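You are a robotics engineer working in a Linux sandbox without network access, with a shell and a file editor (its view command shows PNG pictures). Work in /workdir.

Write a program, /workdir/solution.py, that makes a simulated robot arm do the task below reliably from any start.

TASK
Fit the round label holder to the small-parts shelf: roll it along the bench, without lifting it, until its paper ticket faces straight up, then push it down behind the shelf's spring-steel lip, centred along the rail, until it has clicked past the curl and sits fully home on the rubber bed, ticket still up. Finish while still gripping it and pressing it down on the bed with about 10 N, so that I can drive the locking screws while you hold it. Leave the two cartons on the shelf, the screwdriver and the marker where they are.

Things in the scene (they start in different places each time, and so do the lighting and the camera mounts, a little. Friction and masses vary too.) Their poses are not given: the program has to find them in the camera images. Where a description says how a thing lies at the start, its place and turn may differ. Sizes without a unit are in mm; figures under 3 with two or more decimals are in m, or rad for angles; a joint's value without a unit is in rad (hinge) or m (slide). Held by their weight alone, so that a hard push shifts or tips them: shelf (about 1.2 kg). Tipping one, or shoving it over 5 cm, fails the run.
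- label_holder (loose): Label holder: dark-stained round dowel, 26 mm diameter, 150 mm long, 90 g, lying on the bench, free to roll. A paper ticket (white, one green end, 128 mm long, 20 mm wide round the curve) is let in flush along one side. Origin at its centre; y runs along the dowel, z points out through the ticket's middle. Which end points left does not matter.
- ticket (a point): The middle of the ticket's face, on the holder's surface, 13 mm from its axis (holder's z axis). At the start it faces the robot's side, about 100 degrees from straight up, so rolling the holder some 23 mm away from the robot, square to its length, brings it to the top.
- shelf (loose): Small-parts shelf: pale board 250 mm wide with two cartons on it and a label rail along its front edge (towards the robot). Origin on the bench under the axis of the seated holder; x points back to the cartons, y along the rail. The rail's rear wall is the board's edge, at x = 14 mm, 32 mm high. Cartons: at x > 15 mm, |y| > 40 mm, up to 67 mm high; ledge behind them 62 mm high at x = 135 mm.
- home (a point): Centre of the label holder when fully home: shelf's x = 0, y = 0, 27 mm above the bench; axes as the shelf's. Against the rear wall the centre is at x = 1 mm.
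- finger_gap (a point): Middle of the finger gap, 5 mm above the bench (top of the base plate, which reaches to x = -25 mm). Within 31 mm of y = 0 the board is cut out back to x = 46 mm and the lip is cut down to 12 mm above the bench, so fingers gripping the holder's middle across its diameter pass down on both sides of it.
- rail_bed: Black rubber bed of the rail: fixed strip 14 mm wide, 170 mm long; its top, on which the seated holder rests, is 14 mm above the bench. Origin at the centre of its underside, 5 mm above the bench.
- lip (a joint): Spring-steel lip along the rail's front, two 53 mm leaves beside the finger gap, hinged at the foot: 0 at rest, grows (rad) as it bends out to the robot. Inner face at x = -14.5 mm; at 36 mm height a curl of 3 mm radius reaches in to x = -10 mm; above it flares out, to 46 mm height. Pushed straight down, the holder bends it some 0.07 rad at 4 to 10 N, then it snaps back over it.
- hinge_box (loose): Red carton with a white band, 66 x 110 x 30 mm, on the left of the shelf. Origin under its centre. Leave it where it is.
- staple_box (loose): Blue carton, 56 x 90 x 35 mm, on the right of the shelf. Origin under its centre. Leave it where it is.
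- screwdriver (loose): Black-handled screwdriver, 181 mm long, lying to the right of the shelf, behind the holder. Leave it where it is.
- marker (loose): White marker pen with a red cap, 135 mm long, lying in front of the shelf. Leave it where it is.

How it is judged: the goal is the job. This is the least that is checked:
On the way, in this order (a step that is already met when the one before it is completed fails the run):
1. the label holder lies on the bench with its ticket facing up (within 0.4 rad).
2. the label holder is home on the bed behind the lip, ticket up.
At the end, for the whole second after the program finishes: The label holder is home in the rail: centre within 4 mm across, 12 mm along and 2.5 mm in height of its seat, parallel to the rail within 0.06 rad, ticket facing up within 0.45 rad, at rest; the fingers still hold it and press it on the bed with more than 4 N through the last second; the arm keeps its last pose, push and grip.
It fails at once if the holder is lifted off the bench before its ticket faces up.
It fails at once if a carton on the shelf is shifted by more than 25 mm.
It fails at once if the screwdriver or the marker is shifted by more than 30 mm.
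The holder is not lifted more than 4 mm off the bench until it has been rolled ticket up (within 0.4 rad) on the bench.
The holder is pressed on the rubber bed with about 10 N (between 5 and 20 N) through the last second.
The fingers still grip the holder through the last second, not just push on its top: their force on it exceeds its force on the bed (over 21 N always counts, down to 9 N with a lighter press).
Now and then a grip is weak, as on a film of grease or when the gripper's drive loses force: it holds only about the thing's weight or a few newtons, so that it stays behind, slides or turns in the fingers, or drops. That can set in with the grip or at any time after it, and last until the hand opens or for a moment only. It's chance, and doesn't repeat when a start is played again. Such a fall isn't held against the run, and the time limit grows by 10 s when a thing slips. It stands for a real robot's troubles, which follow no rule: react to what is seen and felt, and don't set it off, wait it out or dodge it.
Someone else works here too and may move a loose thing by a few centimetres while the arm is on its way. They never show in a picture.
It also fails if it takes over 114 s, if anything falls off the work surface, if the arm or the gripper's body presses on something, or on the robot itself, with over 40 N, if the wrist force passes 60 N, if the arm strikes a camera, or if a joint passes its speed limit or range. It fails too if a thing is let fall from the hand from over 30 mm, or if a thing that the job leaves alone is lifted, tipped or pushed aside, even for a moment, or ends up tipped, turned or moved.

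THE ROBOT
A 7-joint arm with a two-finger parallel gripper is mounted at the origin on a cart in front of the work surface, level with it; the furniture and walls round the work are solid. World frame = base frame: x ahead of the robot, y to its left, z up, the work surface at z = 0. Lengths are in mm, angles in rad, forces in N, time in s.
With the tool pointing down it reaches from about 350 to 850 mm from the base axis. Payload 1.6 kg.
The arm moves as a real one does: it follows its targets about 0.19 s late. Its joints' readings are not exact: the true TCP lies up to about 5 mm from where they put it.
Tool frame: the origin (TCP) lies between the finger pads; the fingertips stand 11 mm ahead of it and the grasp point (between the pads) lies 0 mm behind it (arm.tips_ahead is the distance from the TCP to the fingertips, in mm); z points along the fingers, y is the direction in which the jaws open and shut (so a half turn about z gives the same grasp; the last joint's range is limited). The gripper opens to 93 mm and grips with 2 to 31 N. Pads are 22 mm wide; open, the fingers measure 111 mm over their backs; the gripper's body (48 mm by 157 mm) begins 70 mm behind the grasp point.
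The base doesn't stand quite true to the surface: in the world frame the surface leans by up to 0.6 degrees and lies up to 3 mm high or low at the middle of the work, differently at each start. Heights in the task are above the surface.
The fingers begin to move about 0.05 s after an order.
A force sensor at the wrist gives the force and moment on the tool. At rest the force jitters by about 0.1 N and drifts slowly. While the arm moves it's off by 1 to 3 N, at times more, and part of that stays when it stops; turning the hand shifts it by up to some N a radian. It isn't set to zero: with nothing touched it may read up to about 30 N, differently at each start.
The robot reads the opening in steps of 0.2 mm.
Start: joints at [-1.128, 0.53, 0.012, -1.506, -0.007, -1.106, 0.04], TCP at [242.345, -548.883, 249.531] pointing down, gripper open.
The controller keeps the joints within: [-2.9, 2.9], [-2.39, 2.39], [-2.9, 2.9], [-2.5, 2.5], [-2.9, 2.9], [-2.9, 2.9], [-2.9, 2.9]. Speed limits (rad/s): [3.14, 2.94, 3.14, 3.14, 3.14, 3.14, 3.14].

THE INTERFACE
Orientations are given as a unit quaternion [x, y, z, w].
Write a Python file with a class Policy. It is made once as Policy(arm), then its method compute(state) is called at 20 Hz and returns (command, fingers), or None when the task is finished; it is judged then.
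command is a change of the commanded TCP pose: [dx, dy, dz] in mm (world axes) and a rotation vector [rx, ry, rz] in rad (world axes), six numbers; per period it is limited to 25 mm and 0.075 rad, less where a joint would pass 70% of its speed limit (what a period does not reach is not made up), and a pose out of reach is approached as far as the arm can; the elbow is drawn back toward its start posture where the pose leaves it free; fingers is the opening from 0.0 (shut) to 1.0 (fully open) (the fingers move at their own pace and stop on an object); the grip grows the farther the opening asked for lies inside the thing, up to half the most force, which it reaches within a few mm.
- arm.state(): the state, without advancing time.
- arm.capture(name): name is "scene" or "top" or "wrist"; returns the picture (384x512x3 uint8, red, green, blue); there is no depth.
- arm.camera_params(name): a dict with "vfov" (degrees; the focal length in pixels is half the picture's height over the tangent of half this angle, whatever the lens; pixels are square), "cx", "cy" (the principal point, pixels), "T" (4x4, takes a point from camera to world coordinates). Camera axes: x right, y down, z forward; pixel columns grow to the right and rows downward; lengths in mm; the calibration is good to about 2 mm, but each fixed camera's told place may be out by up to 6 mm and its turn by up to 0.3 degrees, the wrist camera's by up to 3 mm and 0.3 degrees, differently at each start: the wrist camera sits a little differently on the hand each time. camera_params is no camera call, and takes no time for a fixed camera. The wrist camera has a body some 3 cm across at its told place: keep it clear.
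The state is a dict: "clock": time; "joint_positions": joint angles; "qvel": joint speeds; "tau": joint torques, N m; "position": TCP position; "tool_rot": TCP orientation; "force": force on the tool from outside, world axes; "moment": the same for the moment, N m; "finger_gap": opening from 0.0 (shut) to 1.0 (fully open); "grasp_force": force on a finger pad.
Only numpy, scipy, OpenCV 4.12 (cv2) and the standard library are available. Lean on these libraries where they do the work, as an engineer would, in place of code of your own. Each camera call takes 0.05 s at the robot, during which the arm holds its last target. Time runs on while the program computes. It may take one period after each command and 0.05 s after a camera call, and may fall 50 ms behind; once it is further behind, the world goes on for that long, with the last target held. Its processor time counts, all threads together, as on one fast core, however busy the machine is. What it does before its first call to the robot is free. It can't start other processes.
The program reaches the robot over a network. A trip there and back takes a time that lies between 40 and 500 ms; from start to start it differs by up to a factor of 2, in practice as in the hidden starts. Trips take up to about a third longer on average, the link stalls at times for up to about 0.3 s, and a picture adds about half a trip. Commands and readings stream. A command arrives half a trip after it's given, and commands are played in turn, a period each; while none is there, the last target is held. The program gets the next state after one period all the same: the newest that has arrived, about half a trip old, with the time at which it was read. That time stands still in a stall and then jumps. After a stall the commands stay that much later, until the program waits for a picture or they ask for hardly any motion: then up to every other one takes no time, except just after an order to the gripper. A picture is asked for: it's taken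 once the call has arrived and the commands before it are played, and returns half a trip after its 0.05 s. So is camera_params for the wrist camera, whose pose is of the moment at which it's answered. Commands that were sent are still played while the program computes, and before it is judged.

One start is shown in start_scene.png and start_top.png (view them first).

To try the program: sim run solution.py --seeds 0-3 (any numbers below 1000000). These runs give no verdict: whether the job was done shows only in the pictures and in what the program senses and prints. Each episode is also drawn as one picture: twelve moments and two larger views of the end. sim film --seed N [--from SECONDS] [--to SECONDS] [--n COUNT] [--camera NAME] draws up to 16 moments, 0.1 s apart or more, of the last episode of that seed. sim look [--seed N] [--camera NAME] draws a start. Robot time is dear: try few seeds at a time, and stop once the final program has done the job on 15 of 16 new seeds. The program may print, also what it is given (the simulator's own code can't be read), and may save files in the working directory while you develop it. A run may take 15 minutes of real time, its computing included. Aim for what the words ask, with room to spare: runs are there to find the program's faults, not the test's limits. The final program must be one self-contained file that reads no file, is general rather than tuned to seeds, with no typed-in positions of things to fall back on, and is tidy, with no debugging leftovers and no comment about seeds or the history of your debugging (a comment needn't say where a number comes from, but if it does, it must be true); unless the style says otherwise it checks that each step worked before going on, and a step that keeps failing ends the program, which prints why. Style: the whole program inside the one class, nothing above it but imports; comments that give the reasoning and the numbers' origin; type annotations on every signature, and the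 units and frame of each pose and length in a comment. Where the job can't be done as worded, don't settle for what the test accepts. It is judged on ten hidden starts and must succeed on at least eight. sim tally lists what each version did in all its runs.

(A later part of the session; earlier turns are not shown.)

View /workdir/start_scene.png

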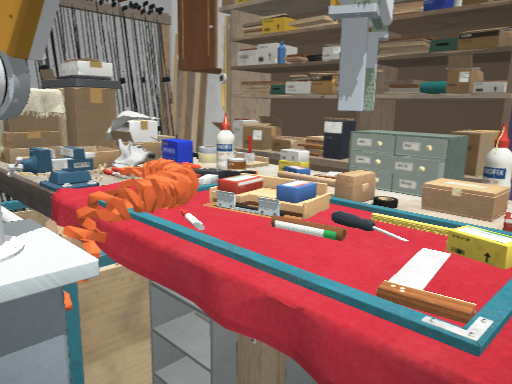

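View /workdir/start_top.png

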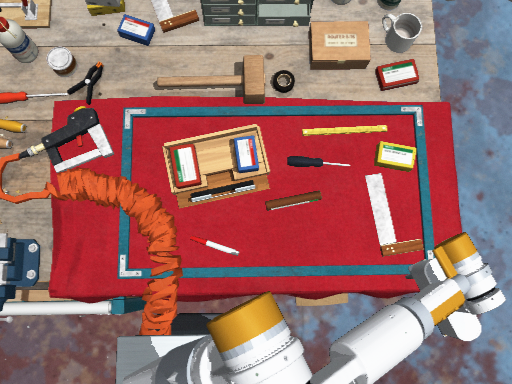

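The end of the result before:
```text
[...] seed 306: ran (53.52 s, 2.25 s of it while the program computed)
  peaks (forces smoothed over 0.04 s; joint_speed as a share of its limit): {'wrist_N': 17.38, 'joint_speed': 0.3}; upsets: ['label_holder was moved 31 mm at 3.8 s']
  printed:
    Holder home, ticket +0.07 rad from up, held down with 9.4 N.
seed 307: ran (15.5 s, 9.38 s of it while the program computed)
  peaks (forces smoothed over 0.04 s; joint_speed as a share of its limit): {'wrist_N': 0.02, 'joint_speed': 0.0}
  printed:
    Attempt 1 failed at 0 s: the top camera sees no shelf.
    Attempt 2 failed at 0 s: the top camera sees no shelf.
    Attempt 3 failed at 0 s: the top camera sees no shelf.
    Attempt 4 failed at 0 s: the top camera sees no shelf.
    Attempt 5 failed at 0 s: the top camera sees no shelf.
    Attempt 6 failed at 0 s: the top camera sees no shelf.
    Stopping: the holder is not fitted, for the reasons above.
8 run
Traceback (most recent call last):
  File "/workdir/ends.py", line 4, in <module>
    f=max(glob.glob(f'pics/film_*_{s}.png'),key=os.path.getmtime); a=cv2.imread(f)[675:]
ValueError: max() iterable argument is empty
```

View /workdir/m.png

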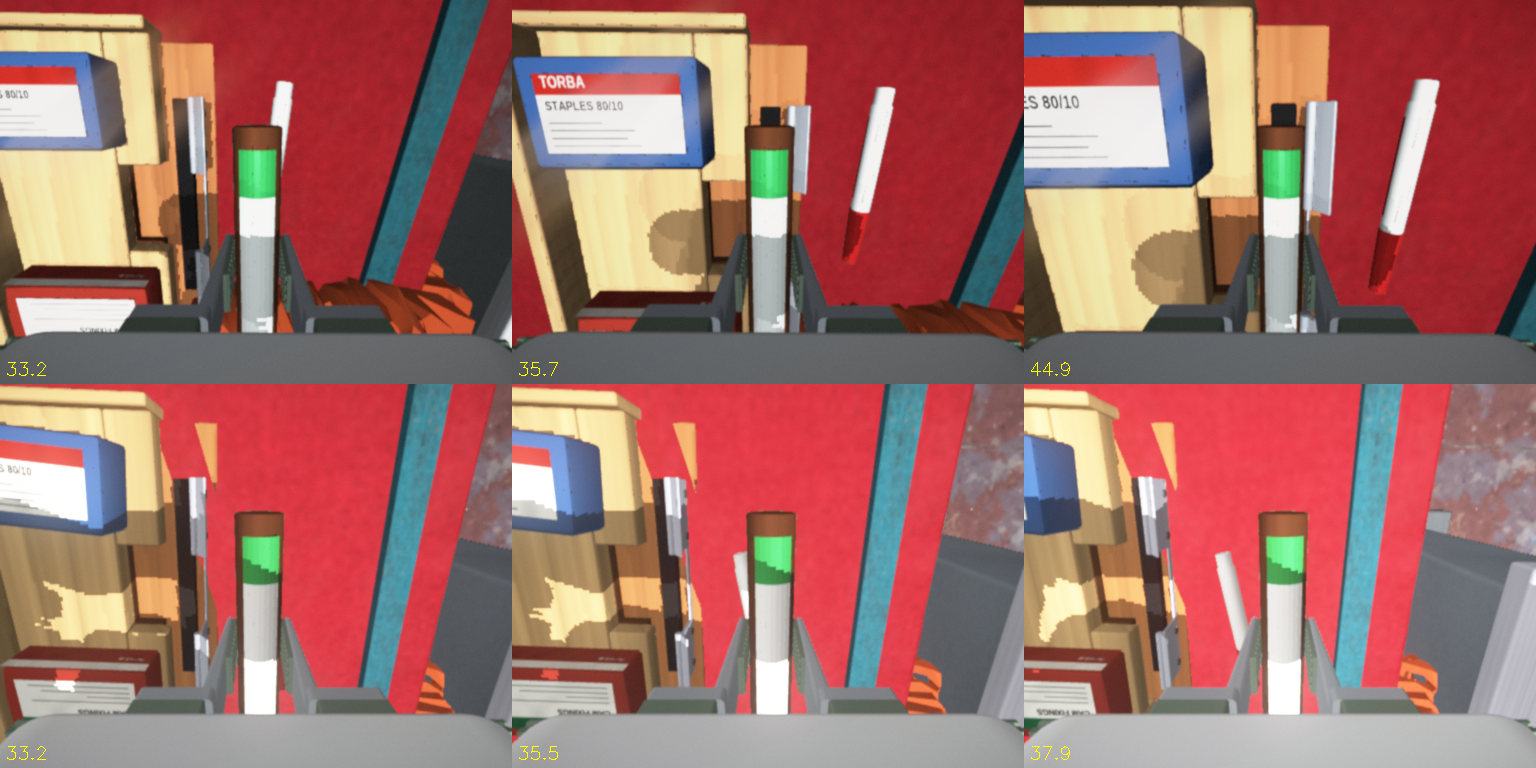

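```bash
cd /workdir; ls pics | grep _30; cp dbg.py fE.py; cat >> fE.py <<'E'
    def hook(s,r): return None if len(s.pics)>=5 else r
E
sim run fE.py --seeds 301,307 | tee out.txt; python3 - <<'E'
import pickle,re
F=re.findall(r'd/r\d+.pkl',open('out.txt').read())
P=pickle.load(open(F[0],'rb'))[1][:5]+pickle.load(open(F[1],'rb'))[1][:1]
pickle.dump(([],P),open('d/x.pkl','wb'))
E
python3 show.py d/x.pkl; mkdir -p L; for s in $(seq 1000 1059); do cp $(sim look --seed $s --camera top | awk '{print $2}') L/t$s.png; done; ls L | wc -l
```

View /workdir/m.png

```text
film_30_201.png
film_30_203.png
film_40_300.png
film_40_301.png
film_40_302.png
film_40_303.png
film_40_304.png
film_40_305.png
film_40_306.png
seed 301: ran (31.49 s, 2.02 s of it while the program computed)
  peaks (forces smoothed over 0.04 s; joint_speed as a share of its limit): {'wrist_N': 8.89, 'joint_speed': 0.19}; upsets: ['label_holder was moved 23 mm at 4.0 s']
  printed:
    d/r26014648.pkl
    6.6   _calibrate [-1.659 -1.126 -2.255 -0.     0.     0.   ] d [-1.7 -1.1 -2.3] [1. 1. 1. 1.]
    6.6   _fit_holder [ 511.641 -254.719    7.105    0.045   -0.      -0.   ] d [ 3.   1.2 -5.9] [1. 1. 1. 1.]
    6.6   ticket -1.72
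    9.2   _calibrate [-1.658 -1.132 -2.33  -0.     0.     0.   ] d [-1.7 -1.1 -2.3] [1. 1. 1. 1.]
    9.2   _fit_holder [ 511.602 -254.348    6.832    0.047    0.      -0.   ] d [-0.   0.4 -0.3] [1. 1. 1. 1.]
    9.2   ticket -1.68
    13.4 touch True load 2.2 dz 0.84
    19.6   _calibrate [-1.604 -1.126 -2.411 -0.     0.     0.   ] d [-1.6 -1.1 -2.4] [1. 1. 1. 1.]
    19.6   _fit_holder [ 500.055 -255.033    5.616    0.047    0.       0.   ] d [ 0.4 -0.1 -1.2] [1. 1. 1. 1.]
    19.6   ticket nan
    23.3 touch True load 2.2 dz 2.20
    29.8   _calibrate [-1.558 -1.112 -2.574 -0.     0.     0.   ] d [-1.6 -1.1 -2.6] [1. 1. 1. 1.]
    29.8   _fit_holder [ 485.67  -255.663    5.888    0.045    0.001   -0.   ] d [-0.8  0.   0.3] [1. 1. 1. 1.]
    29.8   ticket nan
seed 307: ran (15.12 s, 9.01 s of it while the program computed)
  peaks (forces smoothed over 0.04 s; joint_speed as a share of its limit): {'wrist_N': 0.02, 'joint_speed': 0.0}
  printed:
    d/r148014648.pkl
    0.3   search None 
    Attempt 1 failed at 0 s: the top camera sees no shelf.
    0.3   search None 
    Attempt 2 failed at 0 s: the top camera sees no shelf.
    0.3   search None 
    Attempt 3 failed at 0 s: the top camera sees no shelf.
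    0.3   search None 
    Attempt 4 failed at 0 s: the top camera sees no shelf.
    0.3   search None 
    Attempt 5 failed at 0 s: the top camera sees no shelf.
    0.3   search None 
    Attempt 6 failed at 0 s: the top camera sees no shelf.
    Stopping: the holder is not fitted, for the reasons above.
seed 301 drawn, picture: /workdir/pics/film_42_301.png
2 run
60
```

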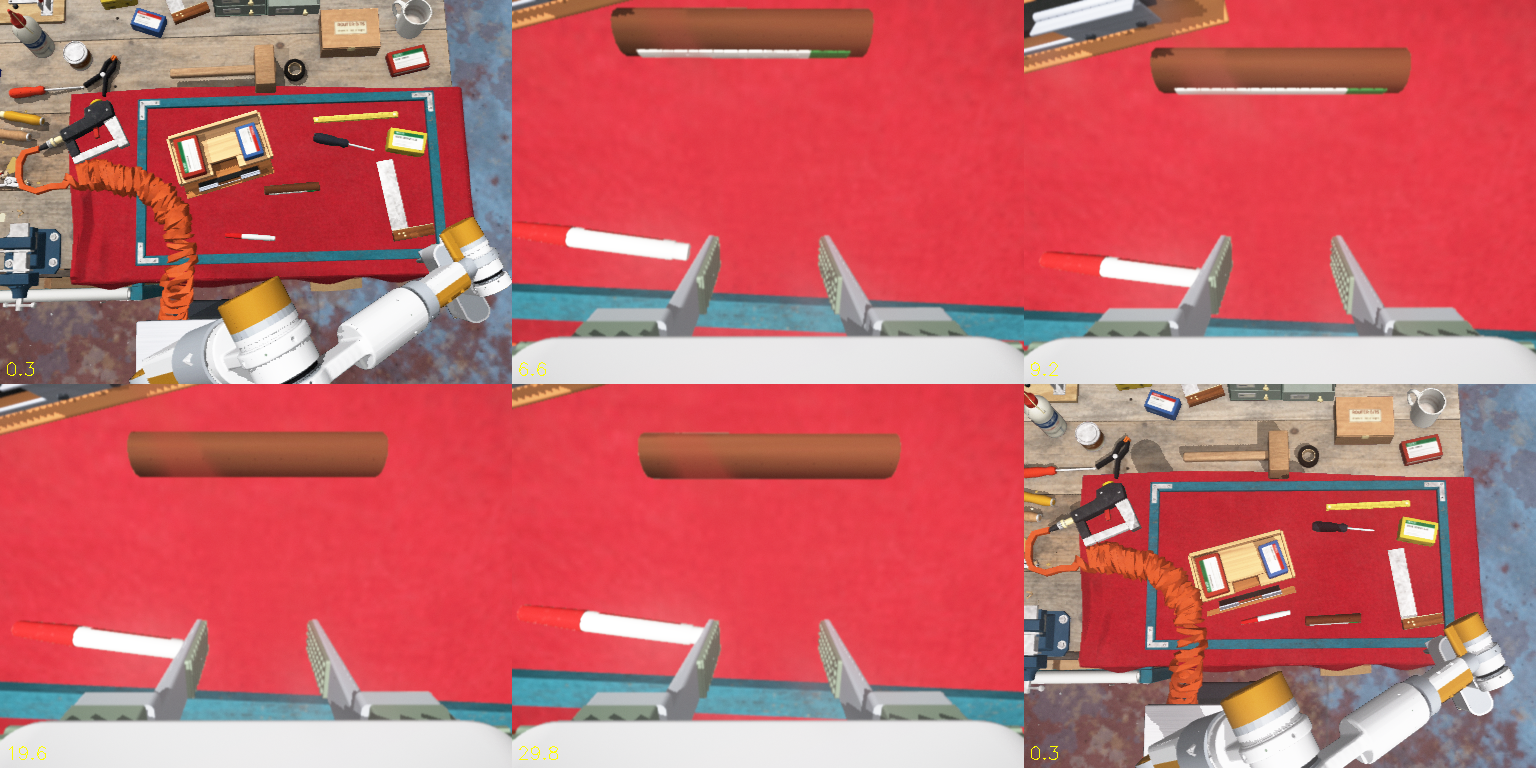

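```bash
cd /workdir; cat > t8.py <<'E'
from off import *
import glob
_m=cv2.minMaxLoc; S=[]
def mm(a): r=_m(a); S.append(r[1]); return r
cv2.minMaxLoc=mm
def sc(): m=max(S); S.clear(); return round(m,2)
p=pickle.load(open('d/r148014648.pkl','rb'))[1][0]; R=[]
for f in ['307']+sorted(glob.glob('L/t*')):
    im=p[1] if f=='307' else np.ascontiguousarray(cv2.imread(f)[...,::-1])
    s=Policy(A((0,im,p[2],p[3]))); v=s._wrist_view(); m=np.array([520,-170,13.])
    h=s._search_holder(v,m,450,0); a=sc(); g=s._search_shelf(v,m,450,0); b=sc()
    c=s._project(v,s._level(g),np.array([[-25,-125,0],[135,-125,0],[135,125,0],[-25,125,0]])).astype('i4')
    for k in v.masks: cv2.fillConvexPoly(k,c,0)
    s._search_shelf(v,m,450,0); r=sc()
    u=s._project(v,s._level(g),np.array([20.,0,14])); rel=s._place(np.linalg.solve(s._level(g),s._level(h)))
    R.append((b,r,a,f,g[[0,1,3]].round(2),rel[[0,1,3]].round(1),cv2.resize(cv2.getRectSubPix(im,(110,64),tuple(u)),None,fx=4,fy=4,interpolation=cv2.INTER_CUBIC)[...,::-1]))
R.sort(key=lambda r:r[0])
for r in R[:12]: print(*r[:6])
print('shelf',[r[0] for r in R]);print('runner-up max',max(r[1] for r in R),'holder',sorted(r[2] for r in R)[:8])
print('close holders',[(r[3],r[5]) for r in R if r[5][0]>-95 and r[5][1]>-205])
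cv2.imwrite('m.png',np.vstack([np.hstack([r[6] for r in R[i:i+3]]) for i in range(0,12,3)]))
E
python3 t8.py
```

View /workdir/m.png

```text
0.65 0.53 1.0 307 [ 439.   -113.      0.26] [-120.9 -197.6   -0.2]
0.76 0.51 0.99 L/t1043.png [418.   -74.     0.26] [ -96.5 -222.7   -0.3]
0.77 0.54 0.99 L/t1046.png [ 436.   -107.      0.08] [ -92.3 -212.3   -0. ]
0.83 0.63 0.99 L/t1008.png [514.   -32.     0.26] [-200.8 -288.1   -0.2]
0.84 0.61 0.99 L/t1044.png [496.   -38.     0.26] [-190.3 -318.8   -0.4]
0.86 0.6 0.98 L/t1035.png [499.   -74.     0.26] [-100.4 -144.     0.6]
0.86 0.67 0.99 L/t1054.png [484.  -32.    0.2] [-117.9 -309.8   -0.1]
0.87 0.53 0.98 L/t1028.png [ 451.   -158.     -0.04] [ -37.8 -256.7   -0.3]
0.88 0.52 0.98 L/t1029.png [520.   -26.    -0.04] [ -37.2 -271.7   -0.1]
0.88 0.66 0.96 L/t1031.png [553.   -56.     0.14] [ -85.5 -306.1    0. ]
0.89 0.54 0.99 L/t1002.png [463.   -68.     0.08] [-109.7 -204.9    0.1]
0.89 0.61 0.99 L/t1005.png [ 457.   -104.      0.14] [ -78.1 -210.2    0.5]
shelf [0.65, 0.76, 0.77, 0.83, 0.84, 0.86, 0.86, 0.87, 0.88, 0.88, 0.89, 0.89, 0.89, 0.89, 0.9, 0.9, 0.91, 0.91, 0.92, 0.92, 0.93, 0.93, 0.93, 0.93, 0.94, 0.94, 0.94, 0.95, 0.95, 0.95, 0.95, 0.95, 0.95, 0.96, 0.96, 0.96, 0.96, 0.96, 0.96, 0.96, 0.96, 0.96, 0.96, 0.96, 0.96, 0.96, 0.96, 0.97, 0.97, 0.97, 0.97, 0.97, 0.98, 0.98, 0.98, 0.98, 0.98, 0.98, 0.98, 0.99, 0.99]
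runner-up max 0.7 holder [0.96, 0.97, 0.98, 0.98, 0.98, 0.98, 0.98, 0.98]
close holders [('L/t1030.png', array([ -71.4, -183.8,    0.4])), ('L/t1032.png', array([ -82.4, -155. ,   -0. ])), ('L/t1040.png', array([ -79.2, -149.2,    0. ])), ('L/t1020.png', array([ -89.6, -184.3,    0.5])), ('L/t1022.png', array([ -68.4, -163. ,    0.3])), ('L/t1037.png', array([ -84.1, -110.6,    0.4])), ('L/t1051.png', array([ -92.8, -156.8,   -0.1])), ('L/t1010.png', array([ -81.8, -167.6,    0.1])), ('L/t1000.png', array([ -91.2, -195.8,    0.3])), ('L/t1048.png', array([ -43.5, -187.9,    0.6])), ('L/t1058.png', array([ -68.8, -203.4,    0.3]))]
```

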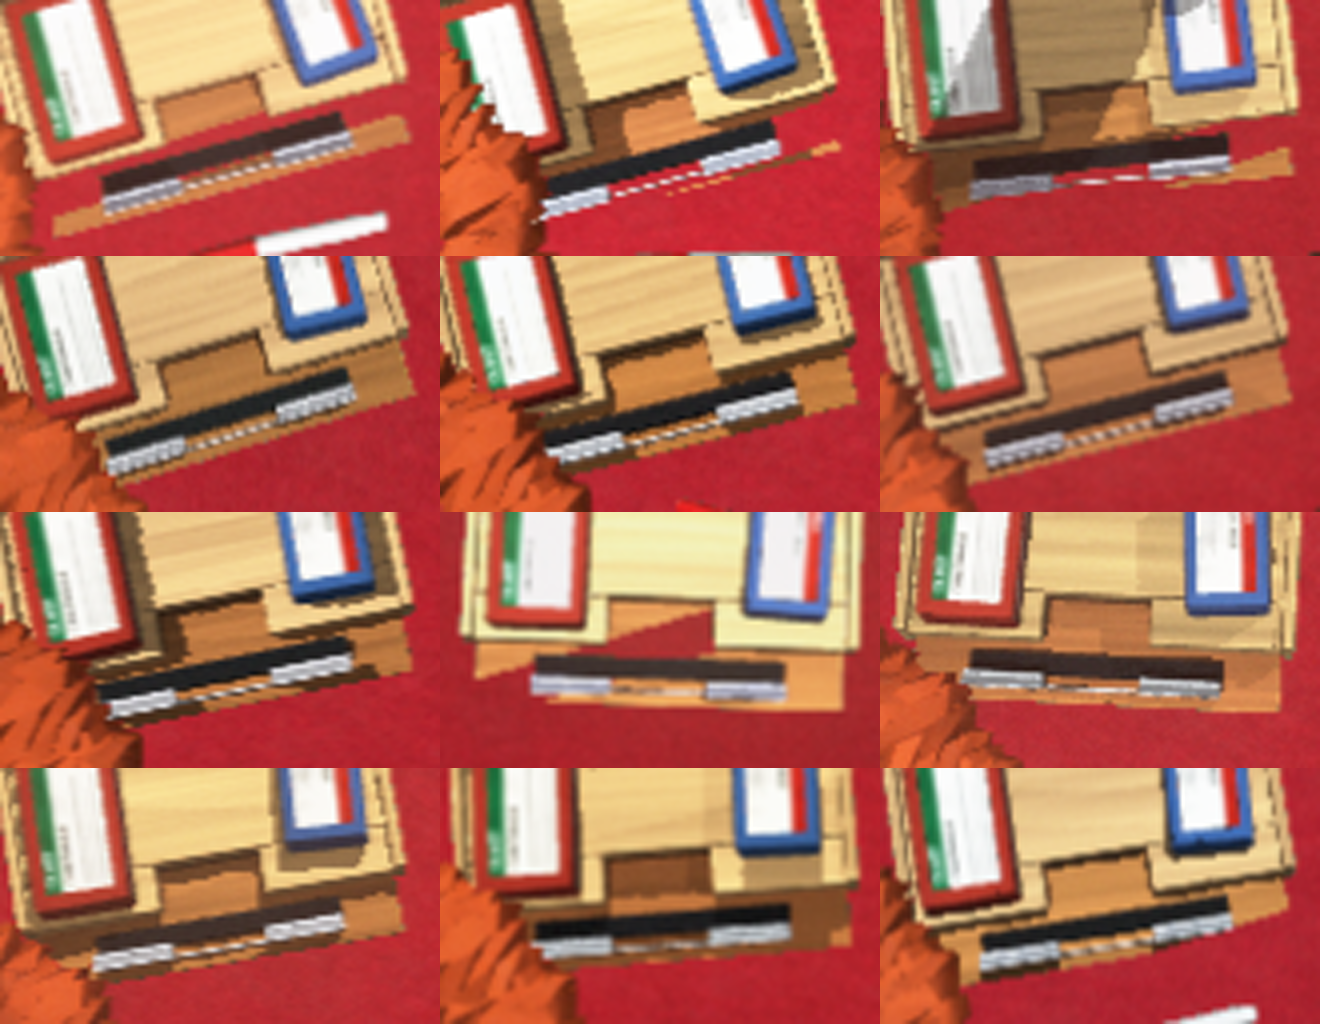

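```bash
cd /workdir; python3 - <<'E'
from ed import edit
edit([
("""    # the holder from pale tools; cloth on both sides tells the shelf from shadows on wood.
""","""    # the holder from pale tools; cloth all round tells the shelf from shadows on wood.
"""),
(("    SHELF_PLAN =","    def __init__"),'''    SHELF_PLAN = ((RUBBER, 0.2, -4, 6, -66, 66),
                  (RUBBER, 0.06, -4, 6, 68, 84), (RUBBER, 0.06, -4, 6, -84, -68),
                  (WARM, 0.04, -6, 10, 88, 110), (WARM, 0.04, -6, 10, -110, -88),
                  (WARM, 0.06, 8, 14, -84, 84), (WOOD, 0.28, 50, 125, -35, 35),
                  (CLOTH, 0.06, -38, -28, -125, 80), (CLOTH, 0.08, 156, 166, -110, 110),
                  (CLOTH, 0.04, 40, 120, 142, 154), (CLOTH, 0.08, 0, 110, -154, -142))

'''),
("PAPER, BLACK, DOWEL, RUBBER, WARM, NOT_CLOTH, NOT_PAPER, DULL, VIVID = range(11)","PAPER, DOWEL, RUBBER, WARM, NOT_CLOTH, NOT_PAPER, DULL, VIVID = range(10)"),
("[cloth, wood, paper, black, wood | paper,","[cloth, wood, paper, wood | paper,"),
("# top view, with the holder painted out","# top view, as a map of the free bench"),
(("        # Its outline with 8 mm to spare","    def _look_at_holder("),'''        # The bench under the holder is free, with 8 mm for blur; that under the shelf is
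        # not, even where folds of the cloth hide its base plate. Mm in each one's frame.
        for place, x0, x1, y, free in ((holder, -21, 21, 83, 1.0), (shelf, -25, 135, 125, 0.0)):
            outline = np.array([[x0, -y, 0], [x1, -y, 0], [x1, y, 0], [x0, y, 0]])
            corners = self._project(view, self._level(place), outline).round().astype(np.int32)
            cv2.fillConvexPoly(view.masks[self.CLOTH], corners, free)
        self.overview = view

    def _roll_ticket_up(self) -> Generator:
        """Roll by strokes, looking in between; end over the holder, ready to grip it."""
        slid = False
        for _ in range(7):
            if abs(self.holder[5]) < self.TICKET_TOL:
                view = yield from self._look_at_holder(self.GRIP_GAP, 0.0, 0.0)
            else:
                # For rolling, the camera is 81 mm beyond the TCP, so a ticket that may
                # face the robot is seen only with the hand drawn back.
                back = 0.0 if self.holder[5] > -1.1 else 105.0  # mm
                view = yield from self._look_at_holder(self.ROLL_GAP, np.pi / 2, back)
            if abs(self.holder[5]) < self.TICKET_TOL:
                if self.gap != self.GRIP_GAP:
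                    continue
                if not self._fingers_fit(view):
                    raise self.StepFailed("there is no room for the fingers beside the holder")
                return
            # A ticket that is out of sight is underneath, about half a turn either way.
            turn = np.pi if np.isnan(self.holder[5]) else -self.holder[5]
            run = self.RADIUS * turn  # mm along the holder's levelled x
            # With something in the way, or within the top camera's error of 8 mm or so,
            # first slide it back, so that it rolls to just short of where it lies now.
            spare = np.copysign(8.0, run)
            if not slid and not self._has_room(run + spare) and self._has_room(-run - spare):
                slid = True
                yield from self._slide(-run - spare)
                continue
            if not self._has_room(run):
                turn -= np.copysign(2 * np.pi, turn)  # the long way round
                if not self._has_room(self.RADIUS * turn):
                    raise self.StepFailed("there is no room to roll the holder")
            strokes = np.ceil(abs(turn) / self.STROKE)
            for _ in range(2 if strokes > 2 else 1):  # far from up, fewer looks save time
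                yield from self._stroke(turn / strokes)
        raise self.StepFailed("rolling does not bring the ticket up")

'''),
("""            self.holder = seen
            if not moved:""","""            if np.isnan(seen[5]) and abs(self.holder[5]) > 1.9:
                seen[5] = self.holder[5]  # rolled out of sight: keep the reckoned angle
            self.holder = seen
            if not moved:"""),
(("    def _free_turn(","    def _bare("),'''    def _has_room(self, run: float) -> bool:
        """Whether the holder can go `run` mm along its levelled x, and be gripped there."""
        swept = self._bare(self.overview, 0.0, run + np.copysign(self.RADIUS, run), self.HALF_LENGTH)
        # The open fingertips reach 27 mm from the axis and are 22 mm wide.
        return swept > 0.97 and self._bare(self.overview, run - 27, run + 27, 11) > 0.9

    def _fingers_fit(self, view: SimpleNamespace) -> bool:
        """Whether the wrist view shows cloth where the tips come down, 21 to 27 mm from the axis."""
        return min(self._bare(view, 21 * side, 27 * side, 11) for side in (-1, 1)) > 0.3

    def _slide(self, run: float) -> Generator:
        """Grip the holder and slide it on the bench, unturned, `run` mm along its levelled x."""
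        roll = self.holder[5]  # a ticket on its side can hardly be seen from the next look
        view = yield from self._look_at_holder(self.GRIP_GAP, 0.0, 0.0)
        self.holder[5] = roll
        if not self._fingers_fit(view):
            return
        yield from self._grip()
        self.held = None  # it stays on the bench, and the next look shows where it got to
        shift = run * self._level(self.holder)[:3, 0]  # mm, world axes
        yield from self._move(self._shifted(shift), 30)
        self.holder[:3] += shift
        yield from self._wait(0.4)
        self.gap = self.GRIP_GAP
        yield from self._wait(0.4)
        yield from self._move(self._shifted([0, 0, self.LOOK_RISE - self.GRIP_RISE]), 100)
        yield from self._wait(0.2)

'''),
("""        # Feel down to 4 mm below home; sliding fingers would meet the cut lip at 7.
""","""        # Feel down to 6 mm below home, in case the shelf's height was seen wrong.
"""),("- self.HOME_Z + 4  # mm","- self.HOME_Z + 6  # mm"),
("            seen = self._find_in_rail(self._wrist_view())\n","""            view = self._wrist_view()
            self._check_hold(view)  # fingers that slid 7 mm would push on the cut lip instead
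            seen = self._find_in_rail(view)
"""),
("""            sunk = self._height(self._tool()) < self.HOME_Z - 5  # mm: the tips may bear the push
""",""),("short > 2 or sunk or","short > 2 or"),
("expected = self._place(self.target @ self.held)","expected = self._place(self._tool() @ self.held)"),
("                place[2] = np.clip(place[2], self.shelf[2] + self.HOME_Z, self.shelf[2] + self.PERCH[2])\n",""),
("[1.02, 1.01, 1.02]","[1.02, 1.013, 1.02]"),
])
E
python3 t8.py | cut -c1-420 | head -14; python3 t4.py | grep -e shelf -e top
```

```text
0.75 0.64 1.0 L/t1026.png [514.  -47.   -0.1] [ -21.7 -324.8    0. ]
0.79 0.63 0.99 L/t1032.png [ 535.   -128.      0.14] [ -82.4 -155.    -0. ]
0.85 0.62 0.98 L/t1028.png [ 451.   -158.     -0.04] [ -37.8 -256.7   -0.3]
0.88 0.65 0.99 L/t1044.png [496.   -38.     0.26] [-190.3 -318.8   -0.4]
0.9 0.67 0.99 L/t1011.png [520.   -56.    -0.04] [ -21.1 -373.1    0.2]
0.91 0.71 0.99 L/t1008.png [514.   -32.     0.26] [-200.8 -288.1   -0.2]
0.91 0.72 0.96 L/t1031.png [553.   -56.     0.14] [ -85.5 -306.1    0. ]
0.91 0.65 0.99 L/t1043.png [418.   -74.     0.26] [ -96.5 -222.7   -0.3]
0.91 0.64 0.99 L/t1057.png [544.   -29.     0.02] [-109.  -198.9    0.1]
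0.92 0.64 0.99 L/t1033.png [517.   -68.     0.14] [ -65.4 -205.9    0.1]
0.92 0.66 0.99 L/t1054.png [484.  -32.    0.2] [-117.9 -309.8   -0.1]
0.93 0.71 0.99 L/t1002.png [466.   -71.     0.08] [-112.5 -201.7    0.1]
shelf [0.75, 0.79, 0.85, 0.88, 0.9, 0.91, 0.91, 0.91, 0.91, 0.92, 0.92, 0.93, 0.93, 0.93, 0.93, 0.93, 0.93, 0.93, 0.93, 0.93, 0.94, 0.94, 0.94, 0.94, 0.94, 0.94, 0.94, 0.94, 0.94, 0.94, 0.94, 0.95, 0.95, 0.95, 0.95, 0.95, 0.95, 0.95, 0.95, 0.95, 0.96, 0.96, 0.96, 0.96, 0.96, 0.96, 0.96, 0.96, 0.96, 0.96, 0.96, 0.96, 0.96, 0.96, 0.96, 0.96, 0.97, 0.97, 0.97, 0.97, 0.98]
runner-up max 0.75 holder [0.96, 0.97, 0.98, 0.98, 0.98, 0.98, 0.98, 0.98]
 top 0.96 0.99
      shelf 0.76 [ 482.837 -141.795   -3.958   -0.015   -0.       0.   ] [1. 1. 1.]
      shelf 0.74 [ 482.907 -141.79    -3.983   -0.015   -0.       0.   ] [1. 1. 1.]
      shelf 0.59 None [0.  0.  0.7]
 top 0.95 1.00
 top 0.94 1.00
 top 0.94 1.00
 top 0.95 1.00
 top 0.95 1.00
 top 0.95 1.00
 top 0.94 0.99
      shelf 0.81 [ 522.384 -181.633   -3.027    0.101   -0.       0.   ] [1. 1. 1.]
 top 0.86 0.99
      shelf 0.80 [488.514 -53.71   -6.492   0.121   0.      0.   ] [1. 1. 1.]
 top 0.95 0.99
 top 0.95 0.99
      shelf 0.78 [526.378 -94.429   0.446  -0.019   0.     -0.   ] [1. 1. 1.]
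 top 0.95 1.00
      shelf 0.81 [ 511.439 -138.053   -3.785   -0.076    0.      -0.   ] [1. 1. 1.]
 top 0.94 0.99
      shelf 0.75 [547.438 -99.319  -1.828  -0.076  -0.     -0.   ] [1. 1. 1.]
 top 0.94 0.98
      shelf 0.69 None [1.  0.  0.1]
      shelf 0.72 [523.361 -57.295  -1.928   0.202   0.     -0.   ] [1. 0. 1.]
      shelf 0.81 [524.352 -57.688  -6.313   0.202  -0.      0.   ] [1. 1. 1.]
 top 0.94 0.98
      shelf 0.66 None [0.  0.  0.1]
      shelf 0.77 [524.255 -57.65   -6.298   0.203  -0.      0.   ] [1. 1. 1.]
      shelf 0.72 [524.32  -57.827  -6.472   0.203  -0.     -0.   ] [1. 1. 1.]
      shelf 0.80 [524.378 -57.639  -6.421   0.203  -0.     -0.   ] [1. 1. 1.]
 top 0.67 0.82
 top 0.90 0.99
 top 0.90 0.98
      shelf 0.77 [553.345 -59.373   0.392   0.04   -0.      0.   ] [1. 1. 1.]
```

```bash
cd /workdir; python3 - <<'E'
import cv2
a=cv2.cvtColor(cv2.imread('m.png'),cv2.COLOR_BGR2HSV)
for i in range(3): print([tuple(int(t) for t in a[y,440*i+x]) for x,y in((200,15),(220,40),(240,20))])
from ed import edit
edit([("(hue > 2) & (hue < 27) & (sat > 60)","(hue > 2) & (hue < 38) & (sat > 50)"),("(17, 108);","(17, 108), yellower in glare;")])
E
python3 t8.py | cut -c1-420 | sed -n '1,3p;13,14p'; python3 t4.py | grep -e shelf -e top | cut -c1-70 | paste - - ; grep -n "Sampled in" -B1 -A3 solution.py
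```

```text
[(27, 69, 243), (29, 55, 245), (28, 65, 245)]
[(27, 65, 244), (29, 54, 244), (27, 60, 244)]
[(28, 61, 244), (28, 68, 244), (27, 70, 244)]
0.89 0.73 0.99 L/t1044.png [496.   -38.     0.26] [-190.3 -318.8   -0.5]
0.91 0.74 1.0 L/t1008.png [514.   -32.     0.26] [-200.8 -288.1   -0.2]
0.91 0.73 0.96 L/t1031.png [553.   -56.     0.14] [ -85.5 -306.1    0. ]
shelf [0.89, 0.91, 0.91, 0.91, 0.91, 0.91, 0.92, 0.92, 0.93, 0.93, 0.93, 0.93, 0.93, 0.93, 0.93, 0.93, 0.94, 0.94, 0.94, 0.94, 0.94, 0.94, 0.94, 0.94, 0.94, 0.94, 0.94, 0.95, 0.95, 0.95, 0.95, 0.95, 0.95, 0.95, 0.95, 0.95, 0.95, 0.95, 0.96, 0.96, 0.96, 0.96, 0.96, 0.96, 0.96, 0.96, 0.96, 0.96, 0.96, 0.96, 0.96, 0.96, 0.96, 0.96, 0.96, 0.97, 0.97, 0.97, 0.97, 0.98, 0.98]
runner-up max 0.75 holder [0.96, 0.97, 0.98, 0.98, 0.98, 0.98, 0.99, 0.99]
 top 0.96 0.99	      shelf 0.76 [ 482.837 -141.795   -3.958   -0.015   -0.       0.  
      shelf 0.74 [ 482.907 -141.79    -3.983   -0.015   -0.       0.  	      shelf 0.62 [ 482.559 -142.39    -3.183   -0.015   -0.       0.  
 top 0.95 1.00	 top 0.94 1.00
 top 0.94 1.00	 top 0.95 1.00
 top 0.95 1.00	 top 0.95 1.00
 top 0.95 0.99	      shelf 0.81 [ 522.384 -181.633   -3.027    0.101   -0.       0.  
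 top 0.93 0.99	      shelf 0.80 [488.514 -53.71   -6.492   0.121   0.      0.   ] [1.
 top 0.95 0.99	 top 0.95 0.99
      shelf 0.78 [526.378 -94.429   0.446  -0.019   0.     -0.   ] [1.	 top 0.95 1.00
      shelf 0.81 [ 511.439 -138.053   -3.785   -0.076    0.      -0.  	 top 0.94 1.00
      shelf 0.75 [547.438 -99.319  -1.828  -0.076  -0.     -0.   ] [1.	 top 0.94 0.98
      shelf 0.69 None [1.  0.  0.1]	      shelf 0.72 [523.361 -57.295  -1.928   0.202   0.     -0.   ] [1.
      shelf 0.81 [524.352 -57.688  -6.313   0.202  -0.      0.   ] [1.	 top 0.94 0.98
      shelf 0.66 None [0.  0.  0.1]	      shelf 0.77 [524.255 -57.65   -6.298   0.203  -0.      0.   ] [1.
      shelf 0.72 [524.32  -57.827  -6.472   0.203  -0.     -0.   ] [1.	      shelf 0.80 [524.378 -57.639  -6.421   0.203  -0.     -0.   ] [1.
 top 0.72 0.87	 top 0.92 1.00
 top 0.92 0.99	      shelf 0.78 [553.345 -59.373   0.392   0.04   -0.      0.   ] [1.
552-        # The hand throws hard shadows, so the classes go mostly by hue and saturation.
553:        # Sampled in OpenCV's HSV: cloth (178, 207), holder and plate (12, 165), board
554-        # (17, 108), yellower in glare; the bed's sheen reaches saturation 98 and value 106; the ticket's
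555-        # value falls to 80 in the shade.
556-        hue, sat, val = cv2.split(cv2.cvtColor(picture, cv2.COLOR_RGB2HSV))
```

```bash
cd /workdir; python3 - <<'E'
from ed import edit
edit([("        wood = (hue > 2) & (hue < 38) & (sat > 50) & ~black\n","        wood = (hue > 2) & (hue < 27) & (sat > 60) & ~black\n        board = (hue > 2) & (hue < 38) & (sat > 48) & ~black\n"),
("PAPER, DOWEL, RUBBER, WARM, NOT_CLOTH, NOT_PAPER, DULL, VIVID = range(10)","BOARD, PAPER, DOWEL, RUBBER, WARM, NOT_CLOTH, NOT_PAPER, DULL, VIVID = range(11)"),
("[cloth, wood, paper,","[cloth, wood, board, paper,"),("(WOOD, 0.28,","(BOARD, 0.28,"),
(("        # (17, 108), yellower","        hue, sat, val ="),"        # (17, 108) or in glare (29, 54); the bed's sheen reaches saturation 98 and value\n        # 106; the ticket's value falls to 80 in the shade.\n"),
(("        # In trial pictures the shelf scored","        holder = self._search_holder(view, middle"),"""        # In trial pictures the shelf scored 0.89 or more against the clutter's 0.75, and
        # the holder 0.96 against 0.83.
        shelf = self._search_shelf(view, middle, 450, 0.78)
"""),
])
E
python3 t8.py | cut -c1-120 | sed -n '13,14p'; sim run dbg.py --seeds 301,307,1043,1048 | grep -v -e _calib -e '  ticket' | cut -c1-170
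```

```text
shelf [0.88, 0.91, 0.91, 0.91, 0.91, 0.91, 0.92, 0.92, 0.93, 0.93, 0.93, 0.93, 0.93, 0.93, 0.93, 0.93, 0.94, 0.94, 0.94,
runner-up max 0.75 holder [0.96, 0.97, 0.98, 0.98, 0.98, 0.98, 0.98, 0.98]
seed 301: ran (69.62 s, 2.74 s of it while the program computed)
  peaks (forces smoothed over 0.04 s; joint_speed as a share of its limit): {'wrist_N': 17.01, 'joint_speed': 0.32}; upsets: ['label_holder was moved 23 mm at 4.2 s']
  printed:
    d/r26015665.pkl
    6.8   _fit_holder [ 511.674 -254.712    7.153    0.045   -0.      -0.   ] d [ 3.   1.3 -5.8] [1. 1. 1. 1.]
    9.3   _fit_holder [ 511.651 -254.413    6.818    0.047    0.       0.   ] d [-0.   0.3 -0.3] [1. 1. 1. 1.]
    13.5   _fit_holder [ 511.33  -255.269    7.18     0.051   -0.001   -0.   ] d [-0.3 -3.9  0.4] [1. 1. 1. 1.]
    24.3   _fit_holder [ 481.843 -256.034    7.207    0.047   -0.      -0.   ] d [0.3 0.8 0. ] [1. 1. 1. 1.]
    28.8 touch True load 2.4 dz 0.48
    33.9   _fit_holder [ 493.127 -254.615    7.14     0.055   -0.       0.   ] d [-2.4  0.9 -0.1] [0.8 1.  1.  1. ]
    37.6 touch True load 2.4 dz 0.45
    44.2   _fit_holder [ 505.249 -254.949    6.815    0.047   -0.       0.   ] d [ 0.1 -4.  -0.3] [0.3 0.7 1.  1. ]
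    Attempt 1 failed at 44 s: there is no room for the fingers beside the holder.
    45.9   _fit_holder [ 504.992 -255.812    6.287    0.04     0.      -0.   ] d [-0.3 -3.9 -0.5] [0.3 0.6 1.  1. ]
    53.1   _fit_ticket [ 470.009 -112.957   87.492    0.263   -0.       0.015] d [-0.5  1.8 -0.6] [1.  0.  0.7 0.8]
    53.1   _fit_shelf [530.138 -94.556  -7.875   0.259  -0.      0.   ] d [ 0.5 -0.6 -1.2] [1. 1. 1.]
    56.1   _check_shelf [530.332 -94.556  -7.876   0.259   0.      0.   ] d [ 0.2 -0.  -0. ] [1. 1. 1.]
    62.9 touch True load 7.8 dz 1.01
    63.7 press [-1.543  3.329 15.96 ] at [-0.094 -0.151 27.948] grip 15.5
    64.5   _fit_ticket [529.785 -92.877  19.106   0.259   0.      0.018] d [-0.5  1.9 -1. ] [1.  0.  0.5 0.9]
    64.5   _check_shelf [530.306 -94.395  -7.876   0.259   0.      0.   ] d [-0.   0.2 -0. ] [1. 1. 1.]
    64.5   _fit_ticket [530.192 -92.797  19.252   0.259   0.     -0.03 ] d [-0.4  1.5  0.1] [1.  0.  0.5 0.8]
    66.2 press [-0.325  2.29  10.158] at [-0.119 -0.325 27.986] grip 15.5
    67.0   _fit_ticket [529.788 -92.866  19.107   0.258   0.      0.017] d [-0.5  1.9 -1. ] [1.  0.  0.4 0.8]
    67.0   _check_shelf [530.302 -94.386  -7.876   0.259   0.      0.   ] d [-0.  0. -0.] [1. 1. 1.]
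    67.0   _fit_ticket [530.186 -92.775  19.101   0.259   0.     -0.029] d [-0.4  1.5 -0. ] [1.  0.  0.5 0.8]
    Holder home, ticket -0.03 rad from up, held down with 9.5 N.
seed 307: ran (55.6 s, 2.08 s of it while the program computed)
  peaks (forces smoothed over 0.04 s; joint_speed as a share of its limit): {'wrist_N': 20.23, 'joint_speed': 0.29}
  printed:
    d/r148015665.pkl
    6.5   _fit_holder [ 371.87  -346.896   11.837    0.044    0.001    0.   ] d [-1.   0.5 -1.2] [1. 1. 1. 1.]
    11.8 touch True load 2.0 dz -1.58
    16.9   _fit_holder [ 382.523 -343.933   10.352    0.051    0.      -0.   ] d [-0.4 -3.5 -1.5] [0.8 1.  1.  1. ]
    20.8 touch True load 1.8 dz -0.19
    27.3   _fit_holder [ 393.592 -345.21    10.643    0.046    0.      -0.   ] d [-0.1 -1.8  0.3] [1. 1. 1. 1.]
    34.9   _fit_ticket [ 385.648 -127.518   87.654    0.262    0.      -0.006] d [-0.2  0.7 -0.2] [1.  0.  0.8 0.8]
    34.9   _fit_shelf [ 438.788 -120.927   -3.013    0.255   -0.       0.   ] d [-0.1 -1.5 -0.7] [1. 1. 1.]
    37.8   _check_shelf [ 439.406 -120.766   -3.013    0.255    0.      -0.   ] d [ 0.6  0.2 -0. ] [1. 1. 1.]
    44.0 touch True load 8.8 dz 1.96
    44.8 press [-2.476  2.093 15.893] at [-0.171  0.179 28.912] grip 15.5
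    45.6   _fit_ticket [ 439.014 -119.934   25.632    0.255    0.      -0.004] d [-0.2  0.7 -0.3] [1.  0.  0.5 0.8]
    45.6   _check_shelf [ 439.264 -120.729   -3.013    0.255    0.      -0.   ] d [-0.1  0.  -0. ] [1. 1. 1.]
    45.6   _fit_ticket [ 439.356 -119.889   25.87     0.255    0.      -0.042] d [-0.2  0.8  1.9] [1.  0.  0.5 0.8]
    47.4 press [-1.674  0.712  8.715] at [-0.039  0.097 28.968] grip 15.5
    48.1   _fit_ticket [ 439.017 -119.917   25.602    0.255    0.      -0.006] d [-0.2  0.7 -0.4] [1.  0.  0.5 0.8]
    48.1   _check_shelf [ 439.297 -120.72    -3.013    0.255    0.      -0.   ] d [ 0.  0. -0.] [1. 1. 1.]
    48.1   _fit_ticket [ 439.385 -119.871   25.943    0.255    0.      -0.046] d [-0.2  0.8  2. ] [1.  0.  0.5 0.8]
    49.9 press [-1.538  0.252  8.387] at [-0.07   0.102 28.972] grip 15.5
    50.6   _fit_ticket [ 439.019 -119.9     25.58     0.255    0.001   -0.006] d [-0.2  0.7 -0.4] [1.  0.  0.5 0.8]
    50.6   _check_shelf [ 439.297 -120.72    -3.013    0.255    0.      -0.   ] d [-0. -0. -0.] [1. 1. 1.]
    50.6   _fit_ticket [ 439.384 -119.864   25.961    0.255    0.      -0.045] d [-0.2  0.8  2. ] [1.  0.  0.5 0.8]
    52.2 press [-1.348  0.422  9.971] at [-0.074  0.11  28.95 ] grip 15.5
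    53.0   _fit_ticket [ 439.008 -119.919   25.677    0.255    0.      -0.006] d [-0.2  0.7 -0.3] [1.  0.  0.5 0.8]
    53.0   _check_shelf [ 439.296 -120.72    -3.013    0.255    0.      -0.   ] d [-0. -0. -0.] [1. 1. 1.]
    53.0   _fit_ticket [ 439.384 -119.866   26.001    0.255    0.      -0.048] d [-0.2  0.8  2. ] [1.  0.  0.5 0.8]
    Holder home, ticket -0.05 rad from up, held down with 10.5 N.
seed 1043: ran (85.53 s, 2.38 s of it while the program computed)
  peaks (forces smoothed over 0.04 s; joint_speed as a share of its limit): {'wrist_N': 35.94, 'joint_speed': 0.32}; upsets: ['label_holder was moved 22 mm at 3.6 s']
  printed:
    d/r156015665.pkl
    5.9   _fit_holder [ 421.966 -306.137    7.964   -0.112    0.      -0.   ] d [ 2.5 -0.9 -5. ] [1. 1. 1. 1.]
    10.3 touch True load 2.6 dz 0.20
    15.1   _fit_holder [ 433.311 -306.238    7.715   -0.105   -0.      -0.   ] d [ 0.4 -1.9 -0.2] [0.8 1.  1.  1. ]
    18.4 touch True load 1.9 dz 0.57
    24.5   _fit_holder [ 443.954 -309.639    8.087   -0.113    0.       0.   ] d [-0.4 -5.2  0.4] [1. 1. 1. 1.]
    31.6   _fit_ticket [386.936 -84.798  87.629   0.26   -0.     -0.03 ] d [-0.4  1.3 -0.2] [1.  0.  0.9 0.9]
    31.6   _fit_shelf [439.288 -63.815 -11.074   0.235  -0.     -0.   ] d [ 1.8  1.5 -6.2] [1. 1. 1.]
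    34.1   _check_shelf [437.515 -63.458 -11.074   0.235   0.     -0.   ] d [-1.8  0.4 -0. ] [1. 1. 1.]
    41.5 touch True load 36.6 dz 5.51
    42.3 press [ 1.44   0.039 -2.294] at [ 1.174  0.087 35.467] grip 15.5
    43.0   _fit_ticket [438.119 -61.575  25.078   0.236  -0.     -0.034] d [-0.4  1.7  0.1] [1.  0.  0.9 0.8]
    43.0   _check_shelf [437.559 -63.668 -11.074   0.235   0.     -0.   ] d [ 0.  -0.2 -0. ] [1. 1. 1.]
    43.0   _fit_ticket [437.417 -61.786  25.057   0.236   0.      0.047] d [-0.4  1.8  9.1] [1.  0.  0.8 0.9]
    43.0   _fit_ticket [439.974 -61.735  29.01    0.235   0.     -0.233] d [-0.3  1.3  1.5] [1.  0.  0.8 0.8]
    Attempt 1 failed at 43 s: the holder is not home, centred and ticket up.
    45.9   _check_shelf [437.817 -63.592 -11.074   0.235   0.     -0.   ] d [ 0.3  0.1 -0. ] [1. 1. 1.]
    45.9   _fit_ticket [437.649 -61.64   20.913   0.233  -0.     -0.254] d [-0.5  1.9  5. ] [1.  1.  0.5 1. ]
    49.7 touch True load 19.9 dz 4.92
    50.5 press [ 0.975  0.612 -2.177] at [ 0.304 -0.145 32.339] grip 15.5
    51.1   _fit_ticket [438.539 -63.324  23.061   0.236  -0.     -0.013] d [-0.1  0.2  1.1] [1.  0.  0.9 0.9]
    51.1   _check_shelf [437.758 -63.39  -11.074   0.235   0.     -0.   ] d [-0.1  0.2  0. ] [1. 1. 1.]
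    51.1   _fit_ticket [438.086 -63.468  23.275   0.237   0.      0.038] d [ 0.  -0.1  7.3] [1.  0.  0.8 0.9]
    Attempt 2 failed at 51 s: the holder is not home, centred and ticket up.
    54.0   _check_shelf [437.756 -63.46  -11.074   0.235   0.     -0.   ] d [-0.  -0.1 -0. ] [1. 1. 1.]
    54.0   _fit_ticket [438.022 -63.278  20.946   0.236  -0.     -0.006] d [-0.   0.1  5. ] [1.  1.  0.7 1. ]
    57.7 touch True load 25.6 dz 4.79
    58.5 press [ 1.344  0.036 -2.552] at [ 0.544  0.107 33.103] grip 15.5
    59.1   _fit_ticket [438.6   -63.318  23.401   0.235  -0.     -0.036] d [ 0.  -0.1  0.7] [1.  0.  0.8 0.9]
    59.1   _check_shelf [437.876 -63.594 -11.074   0.235   0.     -0.   ] d [ 0.1 -0.1  0. ] [1. 1. 1.]
    59.1   _fit_ticket [438.121 -63.328  23.073   0.235   0.      0.018] d [-0.   0.2  7.1] [1.  0.  0.8 0.9]
    Attempt 3 failed at 59 s: the holder is not home, centred and ticket up.
    61.9   _check_shelf [437.706 -63.621 -11.074   0.235   0.     -0.   ] d [-0.2 -0.  -0. ] [1. 1. 1.]
    61.9   _fit_ticket [437.984 -63.541  20.94    0.234  -0.     -0.162] d [-0.  0.  5.] [1.  1.  0.5 1. ]
    66.0 touch True load 21.7 dz 4.82
    66.8 press [ 0.075  0.111 -1.357] at [ 0.803 -0.091 33.215] grip 15.5
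    67.5   _fit_ticket [438.559 -63.395  23.253   0.236  -0.     -0.002] d [-0.   0.1  0.8] [1.  0.  0.9 0.9]
    67.5   _check_shelf [437.868 -63.778 -11.074   0.235   0.     -0.   ] d [ 0.2 -0.2  0. ] [1. 1. 1.]
    67.5   _fit_ticket [438.114 -63.513  23.361   0.236   0.      0.05 ] d [-0.   0.2  7.4] [1.  0.  0.9 0.9]
    Attempt 4 failed at 68 s: the holder is not home, centred and ticket up.
    70.3   _check_shelf [437.817 -63.776 -11.075   0.235   0.     -0.   ] d [-0.1  0.  -0. ] [1. 1. 1.]
    70.3   _fit_ticket [438.085 -63.64   21.218   0.233  -0.     -0.093] d [-0.   0.1  5.3] [1.  1.  0.5 1. ]
    74.3 touch True load 26.3 dz 5.03
    75.1 press [ 0.394 -0.117 -1.761] at [ 0.946  0.003 33.954] grip 15.5
    75.7   _fit_ticket [438.725 -63.5    23.829   0.235  -0.     -0.004] d [-0.   0.1  0.7] [1.  0.  0.9 0.9]
    75.7   _check_shelf [437.651 -63.445 -11.075   0.235   0.     -0.   ] d [-0.2  0.3 -0. ] [1. 1. 1.]
    75.7   _fit_ticket [438.024 -63.714  24.133   0.235   0.      0.079] d [ 0.1 -0.3  8.2] [1.  0.  0.9 0.9]
    75.7   _fit_ticket [440.538 -63.479  26.838   0.235   0.     -0.203] d [ 0.2 -0.7 -0.7] [1.  0.  0.9 0.8]
    Attempt 5 failed at 76 s: the holder is not home, centred and ticket up.
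    78.6   _check_shelf [437.864 -63.394 -11.075   0.235   0.     -0.   ] d [ 0.2  0.1 -0. ] [1. 1. 1.]
    78.6   _fit_ticket [438.228 -63.705  21.164   0.234  -0.     -0.2  ] d [ 0.1 -0.4  5.2] [1.  1.  0.5 1. ]
    82.6 touch True load 16.5 dz 5.07
    83.4 press [-0.286 -0.037 -0.959] at [ 0.678 -0.491 32.892] grip 15.5
    84.0   _fit_ticket [438.495 -63.033  23.257   0.236  -0.      0.027] d [-0.   0.1  1.1] [1.  0.  0.9 0.9]
    84.0   _check_shelf [437.918 -63.954 -11.075   0.235   0.     -0.   ] d [ 0.1 -0.6  0. ] [1. 1. 1.]
    84.0   _fit_ticket [438.042 -63.181  23.576   0.237   0.      0.08 ] d [-0.2  0.7  7.7] [1.  0.  0.8 0.9]
    Attempt 6 failed at 84 s: the holder is not home, centred and ticket up.
    Stopping: the holder is not fitted, for the reasons above.
seed 1048: ran (55.66 s, 2.41 s of it while the program computed)
  peaks (forces smoothed over 0.04 s; joint_speed as a share of its limit): {'wrist_N': 15.66, 'joint_speed': 0.3}; upsets: ['label_holder was moved 26 mm at 4.3 s']
  printed:
    d/r100015665.pkl
    7.4   _fit_holder [ 478.697 -242.191   10.09     0.558   -0.       0.   ] d [-1.4 -0.5 -2.9] [1. 1. 1. 1.]
    10.1   _fit_holder [ 478.727 -242.392    9.628    0.559    0.       0.   ] d [ 0.  -0.2 -0.5] [1. 1. 1. 1.]
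    14.4 touch True load 2.6 dz 0.65
    19.4   _fit_holder [ 488.152 -235.551   10.336    0.56     0.       0.   ] d [ 0.4 -1.8  0.7] [0.8 1.  1.  1. ]
    23.4 touch True load 1.8 dz -0.06
    29.8   _fit_holder [ 497.975 -231.511   10.806    0.558    0.       0.   ] d [ 0.3 -1.9  0.5] [1. 1. 1. 1.]
    37.2   _fit_ticket [494.096 -47.196  87.536   0.02    0.     -0.043] d [-0.   0.7 -0.4] [1.  0.  0.9 0.9]
    37.2   _fit_shelf [550.713 -51.652  -6.18   -0.022  -0.     -0.   ] d [ 1.6 -1.9 -4. ] [1. 1. 1.]
    40.3   _check_shelf [550.596 -51.46   -6.18   -0.022   0.     -0.   ] d [-0.1  0.2 -0. ] [1. 1. 1.]
    46.4 touch True load 6.0 dz 2.17
    47.2 press [-3.059  1.601 14.425] at [ 0.12   0.    29.095] grip 15.5
    48.0   _fit_ticket [550.737 -50.699  22.615  -0.022  -0.     -0.043] d [ 0.   0.8 -0.3] [1.  0.  0.5 0.9]
    48.0   _check_shelf [550.622 -51.859  -6.18   -0.022   0.     -0.   ] d [ 0.  -0.4 -0. ] [1. 1. 1.]
    48.0   _fit_ticket [550.946 -50.737  22.838  -0.022  -0.     -0.066] d [0.  1.1 2. ] [1.  0.  0.5 0.9]
    49.8 press [-0.833  0.979  9.204] at [ 0.072  0.401 29.139] grip 15.5
    50.5   _fit_ticket [550.71  -50.746  22.755  -0.022  -0.     -0.043] d [ 0.   0.7 -0.2] [1.  0.  0.5 0.9]
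    50.5   _check_shelf [550.633 -51.859  -6.18   -0.022   0.     -0.   ] d [ 0. -0. -0.] [1. 1. 1.]
    50.5   _fit_ticket [550.956 -50.772  22.954  -0.022  -0.     -0.07 ] d [0.  1.1 2.1] [1.  0.  0.5 0.9]
    52.2 press [-0.614  0.923  9.04 ] at [ 0.051  0.394 29.12 ] grip 15.5
    53.0   _fit_ticket [550.715 -50.725  22.608  -0.022  -0.     -0.043] d [ 0.   0.7 -0.3] [1.  0.  0.5 0.9]
    53.0   _check_shelf [550.631 -51.859  -6.18   -0.022   0.     -0.   ] d [-0.  0. -0.] [1. 1. 1.]
    53.0   _fit_ticket [550.955 -50.758  22.859  -0.022  -0.     -0.07 ] d [0.  1.1 2. ] [1.  0.  0.5 0.9]
    Holder home, ticket -0.07 rad from up, held down with 9.8 N.
seed 301 drawn, picture: /workdir/pics/film_46_301.png
seed 307 drawn, picture: /workdir/pics/film_46_307.png
seed 1043 drawn, picture: /workdir/pics/film_46_1043.png
seed 1048 drawn, picture: /workdir/pics/film_46_1048.png
4 run
```

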